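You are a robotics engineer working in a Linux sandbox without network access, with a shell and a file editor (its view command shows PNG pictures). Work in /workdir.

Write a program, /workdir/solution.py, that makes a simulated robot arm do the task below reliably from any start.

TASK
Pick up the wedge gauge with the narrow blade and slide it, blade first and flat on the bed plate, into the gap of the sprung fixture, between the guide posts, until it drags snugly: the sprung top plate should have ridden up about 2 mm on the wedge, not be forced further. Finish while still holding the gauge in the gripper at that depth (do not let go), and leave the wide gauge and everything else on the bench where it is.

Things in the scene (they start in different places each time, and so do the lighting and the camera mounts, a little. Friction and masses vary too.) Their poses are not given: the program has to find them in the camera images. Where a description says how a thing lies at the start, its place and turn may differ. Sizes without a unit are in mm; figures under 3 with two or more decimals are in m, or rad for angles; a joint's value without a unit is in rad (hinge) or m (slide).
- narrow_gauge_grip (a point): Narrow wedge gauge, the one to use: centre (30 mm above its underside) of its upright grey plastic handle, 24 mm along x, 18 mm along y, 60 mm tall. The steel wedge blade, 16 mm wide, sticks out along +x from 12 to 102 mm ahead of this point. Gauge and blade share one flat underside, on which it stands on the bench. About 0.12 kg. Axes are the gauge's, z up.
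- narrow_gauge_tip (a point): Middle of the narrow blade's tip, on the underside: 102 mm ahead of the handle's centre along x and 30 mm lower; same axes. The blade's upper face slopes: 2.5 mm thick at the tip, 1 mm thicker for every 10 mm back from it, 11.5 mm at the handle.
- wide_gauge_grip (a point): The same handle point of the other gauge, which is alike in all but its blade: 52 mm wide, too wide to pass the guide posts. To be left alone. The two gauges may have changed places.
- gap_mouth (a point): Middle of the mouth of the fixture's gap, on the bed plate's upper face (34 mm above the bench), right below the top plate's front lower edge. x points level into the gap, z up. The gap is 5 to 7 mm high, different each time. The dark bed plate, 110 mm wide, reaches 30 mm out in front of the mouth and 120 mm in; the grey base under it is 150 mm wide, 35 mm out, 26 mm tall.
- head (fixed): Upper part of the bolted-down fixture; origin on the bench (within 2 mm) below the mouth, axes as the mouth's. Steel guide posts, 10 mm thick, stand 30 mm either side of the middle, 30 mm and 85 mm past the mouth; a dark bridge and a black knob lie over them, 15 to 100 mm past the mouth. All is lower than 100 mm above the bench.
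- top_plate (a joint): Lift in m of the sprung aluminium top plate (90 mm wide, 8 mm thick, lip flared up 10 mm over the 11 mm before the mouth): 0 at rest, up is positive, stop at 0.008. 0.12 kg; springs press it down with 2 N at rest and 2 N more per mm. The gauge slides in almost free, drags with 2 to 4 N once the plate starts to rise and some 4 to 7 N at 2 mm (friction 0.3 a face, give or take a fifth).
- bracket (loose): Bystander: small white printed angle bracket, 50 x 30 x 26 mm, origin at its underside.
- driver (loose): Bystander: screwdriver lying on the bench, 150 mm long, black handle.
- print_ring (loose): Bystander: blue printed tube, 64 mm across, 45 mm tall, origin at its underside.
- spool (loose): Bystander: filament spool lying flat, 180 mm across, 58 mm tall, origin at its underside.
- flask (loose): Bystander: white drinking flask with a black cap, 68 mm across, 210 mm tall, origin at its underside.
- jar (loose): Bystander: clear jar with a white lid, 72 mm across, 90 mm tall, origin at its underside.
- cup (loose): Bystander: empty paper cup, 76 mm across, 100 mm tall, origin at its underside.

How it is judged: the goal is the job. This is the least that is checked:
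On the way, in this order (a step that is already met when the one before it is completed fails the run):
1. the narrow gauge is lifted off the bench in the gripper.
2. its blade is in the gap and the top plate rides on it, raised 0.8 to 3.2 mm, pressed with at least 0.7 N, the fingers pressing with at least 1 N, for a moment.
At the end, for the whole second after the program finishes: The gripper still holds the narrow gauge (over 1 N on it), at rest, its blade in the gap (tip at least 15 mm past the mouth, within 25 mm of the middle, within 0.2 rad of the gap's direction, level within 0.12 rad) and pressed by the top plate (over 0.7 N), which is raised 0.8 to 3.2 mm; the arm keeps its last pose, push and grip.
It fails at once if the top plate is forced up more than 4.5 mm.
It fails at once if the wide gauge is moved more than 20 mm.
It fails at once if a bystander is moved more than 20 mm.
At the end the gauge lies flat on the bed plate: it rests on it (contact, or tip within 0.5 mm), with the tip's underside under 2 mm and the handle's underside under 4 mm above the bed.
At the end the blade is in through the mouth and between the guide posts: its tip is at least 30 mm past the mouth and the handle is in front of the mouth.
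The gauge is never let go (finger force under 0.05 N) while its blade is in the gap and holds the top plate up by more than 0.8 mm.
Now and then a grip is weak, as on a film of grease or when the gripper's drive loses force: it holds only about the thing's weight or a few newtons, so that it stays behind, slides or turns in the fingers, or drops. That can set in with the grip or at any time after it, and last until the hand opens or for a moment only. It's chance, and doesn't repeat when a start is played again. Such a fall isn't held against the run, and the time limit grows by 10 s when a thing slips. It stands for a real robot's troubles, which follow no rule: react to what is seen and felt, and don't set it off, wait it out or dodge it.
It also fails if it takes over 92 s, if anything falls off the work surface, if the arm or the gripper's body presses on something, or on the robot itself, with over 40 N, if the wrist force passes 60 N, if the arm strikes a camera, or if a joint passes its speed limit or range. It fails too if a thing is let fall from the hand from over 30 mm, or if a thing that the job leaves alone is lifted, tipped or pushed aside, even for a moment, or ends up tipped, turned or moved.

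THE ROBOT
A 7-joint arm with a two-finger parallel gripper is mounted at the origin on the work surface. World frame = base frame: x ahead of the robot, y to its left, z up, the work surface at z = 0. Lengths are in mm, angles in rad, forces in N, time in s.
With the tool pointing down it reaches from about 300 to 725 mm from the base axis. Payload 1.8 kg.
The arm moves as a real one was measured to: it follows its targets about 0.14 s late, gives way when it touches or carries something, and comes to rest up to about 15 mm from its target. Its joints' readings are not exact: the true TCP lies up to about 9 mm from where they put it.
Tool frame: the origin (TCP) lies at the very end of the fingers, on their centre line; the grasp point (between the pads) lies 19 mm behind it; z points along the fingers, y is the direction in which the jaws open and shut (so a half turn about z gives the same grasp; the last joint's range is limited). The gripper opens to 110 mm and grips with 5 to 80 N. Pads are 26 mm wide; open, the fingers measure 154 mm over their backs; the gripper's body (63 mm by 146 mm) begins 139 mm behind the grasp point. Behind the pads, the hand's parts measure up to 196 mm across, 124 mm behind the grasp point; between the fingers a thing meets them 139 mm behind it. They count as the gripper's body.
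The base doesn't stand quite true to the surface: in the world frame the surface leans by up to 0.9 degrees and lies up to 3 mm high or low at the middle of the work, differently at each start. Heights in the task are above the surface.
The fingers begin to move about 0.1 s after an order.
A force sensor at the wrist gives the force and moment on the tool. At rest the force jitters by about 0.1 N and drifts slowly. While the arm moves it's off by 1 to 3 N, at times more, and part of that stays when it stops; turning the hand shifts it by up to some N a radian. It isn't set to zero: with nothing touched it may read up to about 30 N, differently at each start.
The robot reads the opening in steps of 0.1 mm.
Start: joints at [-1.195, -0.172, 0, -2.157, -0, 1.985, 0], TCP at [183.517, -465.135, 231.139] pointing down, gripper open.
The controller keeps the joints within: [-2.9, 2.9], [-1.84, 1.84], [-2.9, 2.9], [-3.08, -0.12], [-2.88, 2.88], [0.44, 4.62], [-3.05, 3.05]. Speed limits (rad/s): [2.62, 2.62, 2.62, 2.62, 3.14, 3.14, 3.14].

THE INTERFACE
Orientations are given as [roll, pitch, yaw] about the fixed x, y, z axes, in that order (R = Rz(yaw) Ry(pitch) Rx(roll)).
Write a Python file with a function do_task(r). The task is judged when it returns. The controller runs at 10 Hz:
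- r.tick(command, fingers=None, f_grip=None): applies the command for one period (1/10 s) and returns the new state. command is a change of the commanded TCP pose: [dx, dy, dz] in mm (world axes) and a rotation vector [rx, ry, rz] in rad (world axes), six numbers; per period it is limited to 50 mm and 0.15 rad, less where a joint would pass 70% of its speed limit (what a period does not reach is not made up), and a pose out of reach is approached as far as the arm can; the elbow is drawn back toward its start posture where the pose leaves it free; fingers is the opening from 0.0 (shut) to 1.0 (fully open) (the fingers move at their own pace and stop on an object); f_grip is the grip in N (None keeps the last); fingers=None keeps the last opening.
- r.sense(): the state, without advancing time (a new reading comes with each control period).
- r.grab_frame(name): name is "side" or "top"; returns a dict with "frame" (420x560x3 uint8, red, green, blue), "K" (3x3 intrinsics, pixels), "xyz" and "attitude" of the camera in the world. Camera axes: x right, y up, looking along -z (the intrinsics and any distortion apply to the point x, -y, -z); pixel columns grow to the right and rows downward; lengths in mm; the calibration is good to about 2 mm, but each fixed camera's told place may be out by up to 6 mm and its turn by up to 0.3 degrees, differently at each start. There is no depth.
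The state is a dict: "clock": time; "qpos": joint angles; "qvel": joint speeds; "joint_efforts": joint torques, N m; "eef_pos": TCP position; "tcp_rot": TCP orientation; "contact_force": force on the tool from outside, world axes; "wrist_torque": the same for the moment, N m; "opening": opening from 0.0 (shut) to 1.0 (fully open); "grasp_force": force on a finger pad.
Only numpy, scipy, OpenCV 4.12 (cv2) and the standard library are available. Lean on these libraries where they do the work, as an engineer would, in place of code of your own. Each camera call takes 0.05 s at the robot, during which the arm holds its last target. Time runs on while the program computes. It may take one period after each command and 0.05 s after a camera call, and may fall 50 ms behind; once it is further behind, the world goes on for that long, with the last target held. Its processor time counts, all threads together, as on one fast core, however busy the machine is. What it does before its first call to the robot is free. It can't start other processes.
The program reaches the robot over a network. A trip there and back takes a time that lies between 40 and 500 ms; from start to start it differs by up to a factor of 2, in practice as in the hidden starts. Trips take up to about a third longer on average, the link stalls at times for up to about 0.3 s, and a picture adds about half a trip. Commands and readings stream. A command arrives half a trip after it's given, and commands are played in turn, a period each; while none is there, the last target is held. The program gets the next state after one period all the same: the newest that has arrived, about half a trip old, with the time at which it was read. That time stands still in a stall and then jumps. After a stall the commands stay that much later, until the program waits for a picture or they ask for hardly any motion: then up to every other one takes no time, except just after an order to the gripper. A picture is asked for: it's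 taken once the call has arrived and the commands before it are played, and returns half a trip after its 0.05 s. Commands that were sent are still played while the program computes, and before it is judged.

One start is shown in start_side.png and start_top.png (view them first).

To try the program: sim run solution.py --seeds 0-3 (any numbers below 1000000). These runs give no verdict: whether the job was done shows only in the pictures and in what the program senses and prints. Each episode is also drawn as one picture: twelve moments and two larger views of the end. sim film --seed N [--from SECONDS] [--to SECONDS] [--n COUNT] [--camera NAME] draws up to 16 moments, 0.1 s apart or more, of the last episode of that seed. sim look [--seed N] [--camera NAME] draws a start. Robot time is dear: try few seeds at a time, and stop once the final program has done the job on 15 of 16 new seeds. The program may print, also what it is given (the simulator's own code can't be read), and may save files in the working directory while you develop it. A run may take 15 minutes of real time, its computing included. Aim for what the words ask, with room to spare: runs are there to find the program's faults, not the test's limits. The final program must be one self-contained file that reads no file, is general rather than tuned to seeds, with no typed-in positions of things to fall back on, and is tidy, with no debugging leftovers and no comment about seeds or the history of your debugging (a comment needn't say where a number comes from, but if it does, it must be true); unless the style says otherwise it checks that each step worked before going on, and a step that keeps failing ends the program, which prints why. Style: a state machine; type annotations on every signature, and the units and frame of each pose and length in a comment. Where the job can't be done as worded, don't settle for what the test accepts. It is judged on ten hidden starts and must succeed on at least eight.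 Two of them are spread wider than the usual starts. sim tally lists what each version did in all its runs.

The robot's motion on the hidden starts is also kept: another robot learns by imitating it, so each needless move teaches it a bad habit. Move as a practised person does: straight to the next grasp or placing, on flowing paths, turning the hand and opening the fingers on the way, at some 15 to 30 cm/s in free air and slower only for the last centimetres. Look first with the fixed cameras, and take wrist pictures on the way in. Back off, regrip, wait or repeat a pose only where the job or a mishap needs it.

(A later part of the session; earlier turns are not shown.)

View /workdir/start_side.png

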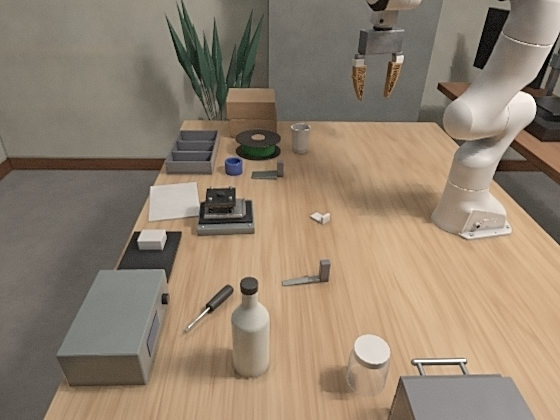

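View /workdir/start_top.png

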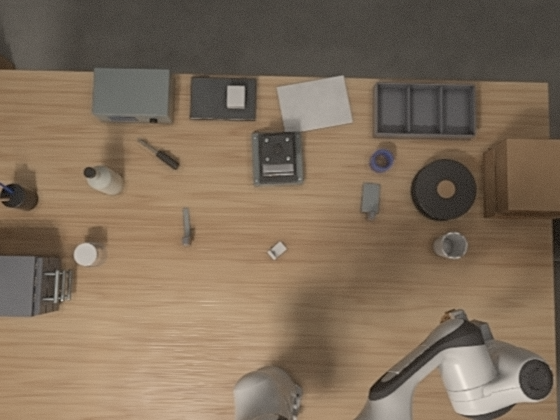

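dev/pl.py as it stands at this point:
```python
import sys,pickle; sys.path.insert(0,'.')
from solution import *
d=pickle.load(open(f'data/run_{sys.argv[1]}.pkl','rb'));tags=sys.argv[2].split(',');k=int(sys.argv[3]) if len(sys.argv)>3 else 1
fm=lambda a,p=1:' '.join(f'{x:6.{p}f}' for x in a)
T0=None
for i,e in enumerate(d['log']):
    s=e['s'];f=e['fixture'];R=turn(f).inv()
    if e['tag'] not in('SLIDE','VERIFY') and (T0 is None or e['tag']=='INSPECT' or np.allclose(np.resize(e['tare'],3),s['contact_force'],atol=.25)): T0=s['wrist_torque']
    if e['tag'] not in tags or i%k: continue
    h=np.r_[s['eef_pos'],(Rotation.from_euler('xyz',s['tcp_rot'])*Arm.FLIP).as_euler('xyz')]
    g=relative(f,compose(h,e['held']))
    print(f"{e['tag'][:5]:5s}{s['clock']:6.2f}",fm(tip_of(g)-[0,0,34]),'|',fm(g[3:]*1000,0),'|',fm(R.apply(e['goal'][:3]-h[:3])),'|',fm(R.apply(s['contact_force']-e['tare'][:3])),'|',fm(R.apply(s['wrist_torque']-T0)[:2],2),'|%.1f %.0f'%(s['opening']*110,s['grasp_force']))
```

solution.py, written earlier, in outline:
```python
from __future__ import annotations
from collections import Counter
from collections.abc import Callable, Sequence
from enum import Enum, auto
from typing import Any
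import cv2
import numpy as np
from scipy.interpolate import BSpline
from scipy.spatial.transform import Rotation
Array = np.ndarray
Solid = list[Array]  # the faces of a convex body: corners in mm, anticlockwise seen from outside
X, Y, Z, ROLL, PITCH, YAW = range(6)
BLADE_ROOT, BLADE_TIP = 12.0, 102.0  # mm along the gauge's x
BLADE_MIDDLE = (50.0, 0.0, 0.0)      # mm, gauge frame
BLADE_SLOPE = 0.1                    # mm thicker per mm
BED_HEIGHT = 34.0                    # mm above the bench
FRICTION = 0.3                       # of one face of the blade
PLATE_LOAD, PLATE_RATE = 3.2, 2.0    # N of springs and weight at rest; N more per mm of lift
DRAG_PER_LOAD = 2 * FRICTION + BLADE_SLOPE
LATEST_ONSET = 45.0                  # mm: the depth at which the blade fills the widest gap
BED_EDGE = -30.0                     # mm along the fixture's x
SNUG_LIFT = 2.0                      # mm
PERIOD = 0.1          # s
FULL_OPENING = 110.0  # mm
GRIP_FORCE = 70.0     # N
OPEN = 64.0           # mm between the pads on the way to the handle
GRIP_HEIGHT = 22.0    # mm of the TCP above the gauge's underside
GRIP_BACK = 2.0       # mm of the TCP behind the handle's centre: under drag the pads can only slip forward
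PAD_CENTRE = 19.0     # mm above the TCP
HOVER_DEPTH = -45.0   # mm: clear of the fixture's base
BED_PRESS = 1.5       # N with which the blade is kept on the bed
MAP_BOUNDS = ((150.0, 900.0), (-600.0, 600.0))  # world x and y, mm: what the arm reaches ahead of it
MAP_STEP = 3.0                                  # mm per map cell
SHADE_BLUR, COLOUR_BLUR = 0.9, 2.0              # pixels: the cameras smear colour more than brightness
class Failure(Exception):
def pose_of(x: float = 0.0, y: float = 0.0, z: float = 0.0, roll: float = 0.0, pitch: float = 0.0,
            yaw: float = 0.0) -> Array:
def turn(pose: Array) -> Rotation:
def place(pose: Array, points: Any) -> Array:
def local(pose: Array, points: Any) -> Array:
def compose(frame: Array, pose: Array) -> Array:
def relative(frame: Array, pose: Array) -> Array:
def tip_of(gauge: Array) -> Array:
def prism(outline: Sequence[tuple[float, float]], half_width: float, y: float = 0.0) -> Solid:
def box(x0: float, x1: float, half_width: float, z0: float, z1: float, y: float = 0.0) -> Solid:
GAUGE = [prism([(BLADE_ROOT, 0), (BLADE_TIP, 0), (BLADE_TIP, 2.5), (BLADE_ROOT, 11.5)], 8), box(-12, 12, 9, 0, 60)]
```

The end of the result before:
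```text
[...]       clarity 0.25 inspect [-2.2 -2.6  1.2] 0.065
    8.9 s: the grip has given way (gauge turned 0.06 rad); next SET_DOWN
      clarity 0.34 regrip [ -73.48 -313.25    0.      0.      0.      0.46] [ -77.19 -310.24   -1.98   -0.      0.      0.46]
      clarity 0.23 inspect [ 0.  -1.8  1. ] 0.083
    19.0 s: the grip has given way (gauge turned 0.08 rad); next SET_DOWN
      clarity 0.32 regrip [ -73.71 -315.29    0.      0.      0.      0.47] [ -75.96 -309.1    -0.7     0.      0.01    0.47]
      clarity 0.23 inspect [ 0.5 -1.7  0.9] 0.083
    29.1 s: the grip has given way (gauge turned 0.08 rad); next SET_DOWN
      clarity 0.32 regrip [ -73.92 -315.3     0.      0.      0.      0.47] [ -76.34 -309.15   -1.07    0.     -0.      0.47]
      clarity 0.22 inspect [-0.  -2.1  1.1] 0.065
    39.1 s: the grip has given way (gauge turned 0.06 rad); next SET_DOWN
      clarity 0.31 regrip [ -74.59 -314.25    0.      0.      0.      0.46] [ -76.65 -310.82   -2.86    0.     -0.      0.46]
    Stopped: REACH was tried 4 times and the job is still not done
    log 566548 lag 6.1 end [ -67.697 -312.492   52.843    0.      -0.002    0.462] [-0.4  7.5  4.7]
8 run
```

```bash
cd /workdir; cat > dev/t8.py <<'E'
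import sys,pickle,glob; sys.path.insert(0,'.')
from solution import *
rows=[]
for n,j in (('665486',0),('665486',2),('425677',0),('749286',0),('364887',0),('604399',0),('604399',1),('566548',0)):
    d=pickle.load(open(f'data/run_{n}.pkl','rb'))
    i,k=d['notes'][j]
    v=View(d['pics'][i]);c=v.project(place(k['guess'],[40,0,15])).round().astype(int)
    cr=lambda a:cv2.resize(np.clip(a[c[1]-22:c[1]+22,c[0]-35:c[0]+35],0,255).astype('uint8'),None,fx=6,fy=6,interpolation=cv2.INTER_CUBIC)
    im=cr(v.rgb[...,::-1]);raw=im.copy()
    for key,col in(('guess',(255,0,0)),('pose',(0,255,0))):
          for s in GAUGE:
            cv2.polylines(im,[cv2.convexHull(((v.project(place(k[key],np.vstack(s)))-c+[35.5,22.5])*6).astype(np.int32))],True,col,1)
    g=lambda a:cr(np.dstack([a]*3))
    rows.append(np.hstack([raw,im,g(200*v.warmth/(k['before'][1]+1)),g(128*v.shade/k['before'][0])]))
cv2.imwrite('pics/a.png',np.vstack(rows))
E
python dev/t8.py
```

View /workdir/pics/a.png

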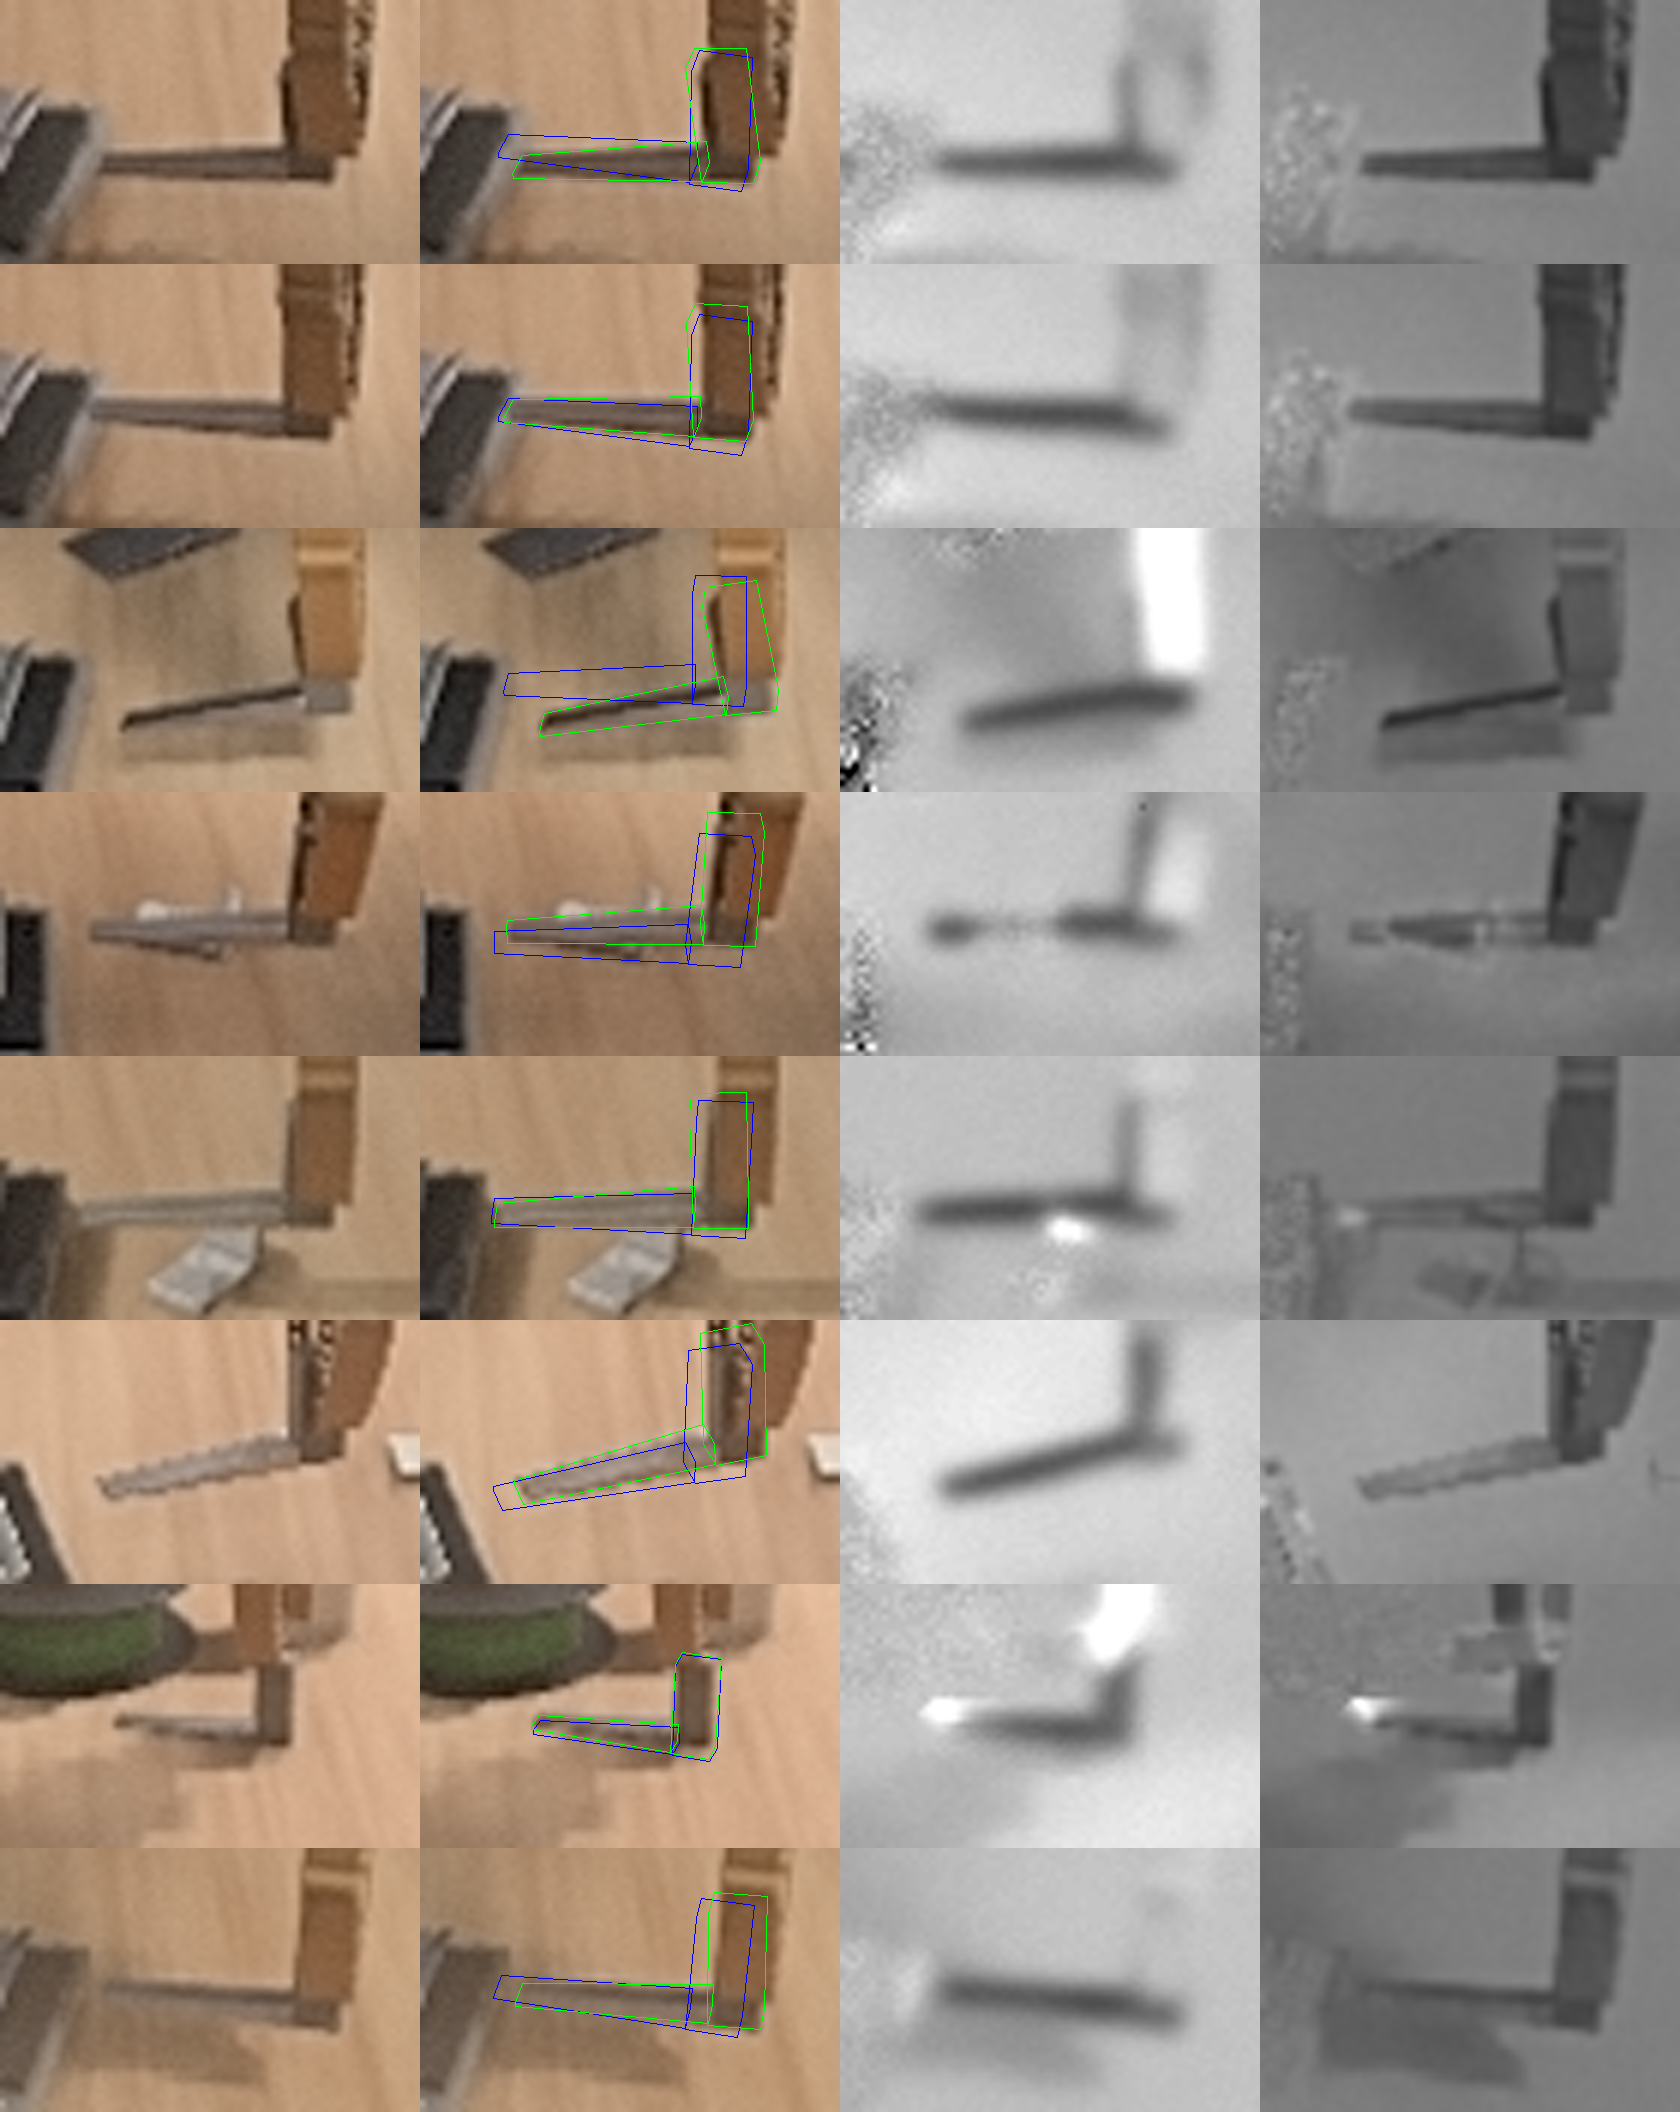

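```bash
cd /workdir; sim tally; python dev/pl.py 364887 CARRY; cat > dev/t9.py <<'E'
import sys,pickle,glob; sys.path.insert(0,'.')
from solution import *
d=pickle.load(open(f'data/run_364887.pkl','rb'))
i,k=d['notes'][0];v=View(d['pics'][i]);c=v.project(place(k['guess'],[40,0,15])).round().astype(int)
cv2.imwrite('pics/a.png',np.hstack([cv2.resize(d['pics'][j]['frame'][c[1]-25:c[1]+35,c[0]-35:c[0]+35,::-1],None,fx=7,fy=7,interpolation=cv2.INTER_CUBIC) for j in (1,2,3)]))
E
python dev/t9.py
```

View /workdir/pics/a.png

```text
version 1, dev/cap.py: 2 runs, on seeds 0-1; peak wrist force 0 N, highest fall 0 mm, largest shift of a thing to be left alone 0 mm
version 2, dev/cap.py: 14 runs, on seeds 2-15; peak wrist force 0 N, highest fall 0 mm, largest shift of a thing to be left alone 0 mm
version 3, dev/exp.py: 2 runs, on seeds 2-3; peak wrist force 17 N, highest fall 0 mm, largest shift of a thing to be left alone 0 mm
version 4, dev/rec.py: 3 runs, on seeds 0-2; peak wrist force 7 N, highest fall 0 mm, largest shift of a thing to be left alone 0 mm
version 5, dev/rec.py: 8 runs, on seeds 3-10; peak wrist force 10 N, highest fall 0 mm, largest shift of a thing to be left alone 0 mm
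The program as it stands hasn't run.
CARRY  7.03  -71.8  245.0  -33.8 |     -0     -2    160 |    0.2    2.5   -0.8 |    0.0   -4.8    6.6 |  -0.26   0.56 |15.8 69
CARRY  7.12  -71.5  245.3  -33.7 |     -1     -3    161 |   -0.1    2.0    2.6 |    0.0   -4.8    6.6 |  -0.23   0.61 |15.8 69
CARRY  7.22  -71.2  245.6  -33.6 |     -2     -4    162 |   -0.6    1.1   11.0 |   -0.0   -4.5    7.0 |  -0.18   0.67 |15.8 69
CARRY  7.31  -70.9  245.8  -33.4 |     -3     -5    162 |   -1.1   -0.2   24.3 |   -0.1   -4.4    7.2 |  -0.16   0.71 |15.8 69
CARRY  7.41  -70.6  246.1  -33.3 |     -4     -6    163 |   -1.9   -4.0   42.2 |   -0.0   -4.2    5.7 |  -0.04   0.63 |15.8 69
CARRY  7.51  -70.1  246.1  -33.1 |     -4     -7    162 |   -3.8  -19.6   58.3 |    0.7   -4.1    1.7 |   0.02   0.28 |15.8 69
CARRY  7.61  -69.9  245.1  -32.7 |     -3     -4    155 |   -6.0  -44.6   63.5 |    1.3   -3.5   -1.2 |   0.09   0.07 |15.8 69
CARRY  7.67  -70.2  243.8  -30.8 |     -4      0    150 |   -6.6  -69.8   62.7 |    1.9   -2.9   -2.7 |   0.09   0.08 |15.8 69
CARRY  7.75  -70.4  241.9  -25.1 |     -6      7    148 |   -6.1  -94.6   56.5 |    2.2   -3.0   -2.9 |   0.14   0.07 |15.8 69
CARRY  7.83  -69.8  238.2  -14.1 |     -6     12    143 |   -5.1 -117.7   44.4 |    2.3   -2.2   -2.6 |   0.24   0.04 |15.8 69
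CARRY  7.99  -65.3  217.9   12.1 |     -7     13    123 |   -6.6 -125.7   17.2 |    1.5   -2.8    3.2 |   0.31  -0.00 |15.8 69
CARRY  8.07  -63.0  198.1   21.5 |     -8      9    108 |   -5.0 -132.3    6.7 |    0.5   -1.9    2.1 |   0.24  -0.02 |15.8 69
CARRY  8.22  -62.7  153.5   26.3 |    -13      7     80 |   -1.0 -110.6    0.2 |    3.2   -2.2    0.1 |   0.10   0.04 |15.8 69
CARRY  8.30  -64.0  129.9   25.0 |    -16     11     66 |    4.4 -103.1   -1.0 |    1.5   -3.7   -1.1 |   0.08   0.06 |15.8 69
CARRY  8.38  -65.1  104.5   22.8 |    -17     17     50 |    9.1  -88.8   -1.5 |    0.9   -3.8   -2.6 |   0.06   0.06 |15.8 69
CARRY  8.51  -65.1   70.0   19.8 |    -12     25     27 |   11.7  -61.8   -1.2 |    1.2   -4.0   -0.1 |  -0.02   0.02 |15.8 69
CARRY  8.62  -62.7   44.1   17.9 |     -4     29      9 |   12.0  -41.0   -1.5 |    2.2   -3.9    0.6 |  -0.06  -0.01 |15.8 69
CARRY  8.70  -60.4   31.0   16.9 |     -1     28      1 |   12.2  -30.3   -2.0 |    2.5   -5.3   -1.6 |  -0.10  -0.03 |15.8 69
CARRY  8.80  -57.4   18.4   15.3 |      1     27     -7 |   11.0  -19.1   -1.5 |    1.5   -5.5   -0.2 |  -0.10  -0.04 |15.8 69
CARRY  8.90  -55.1   11.2   14.0 |      2     25    -11 |    9.5  -12.4   -0.6 |    1.7   -4.6   -0.6 |  -0.06  -0.02 |15.8 69
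```

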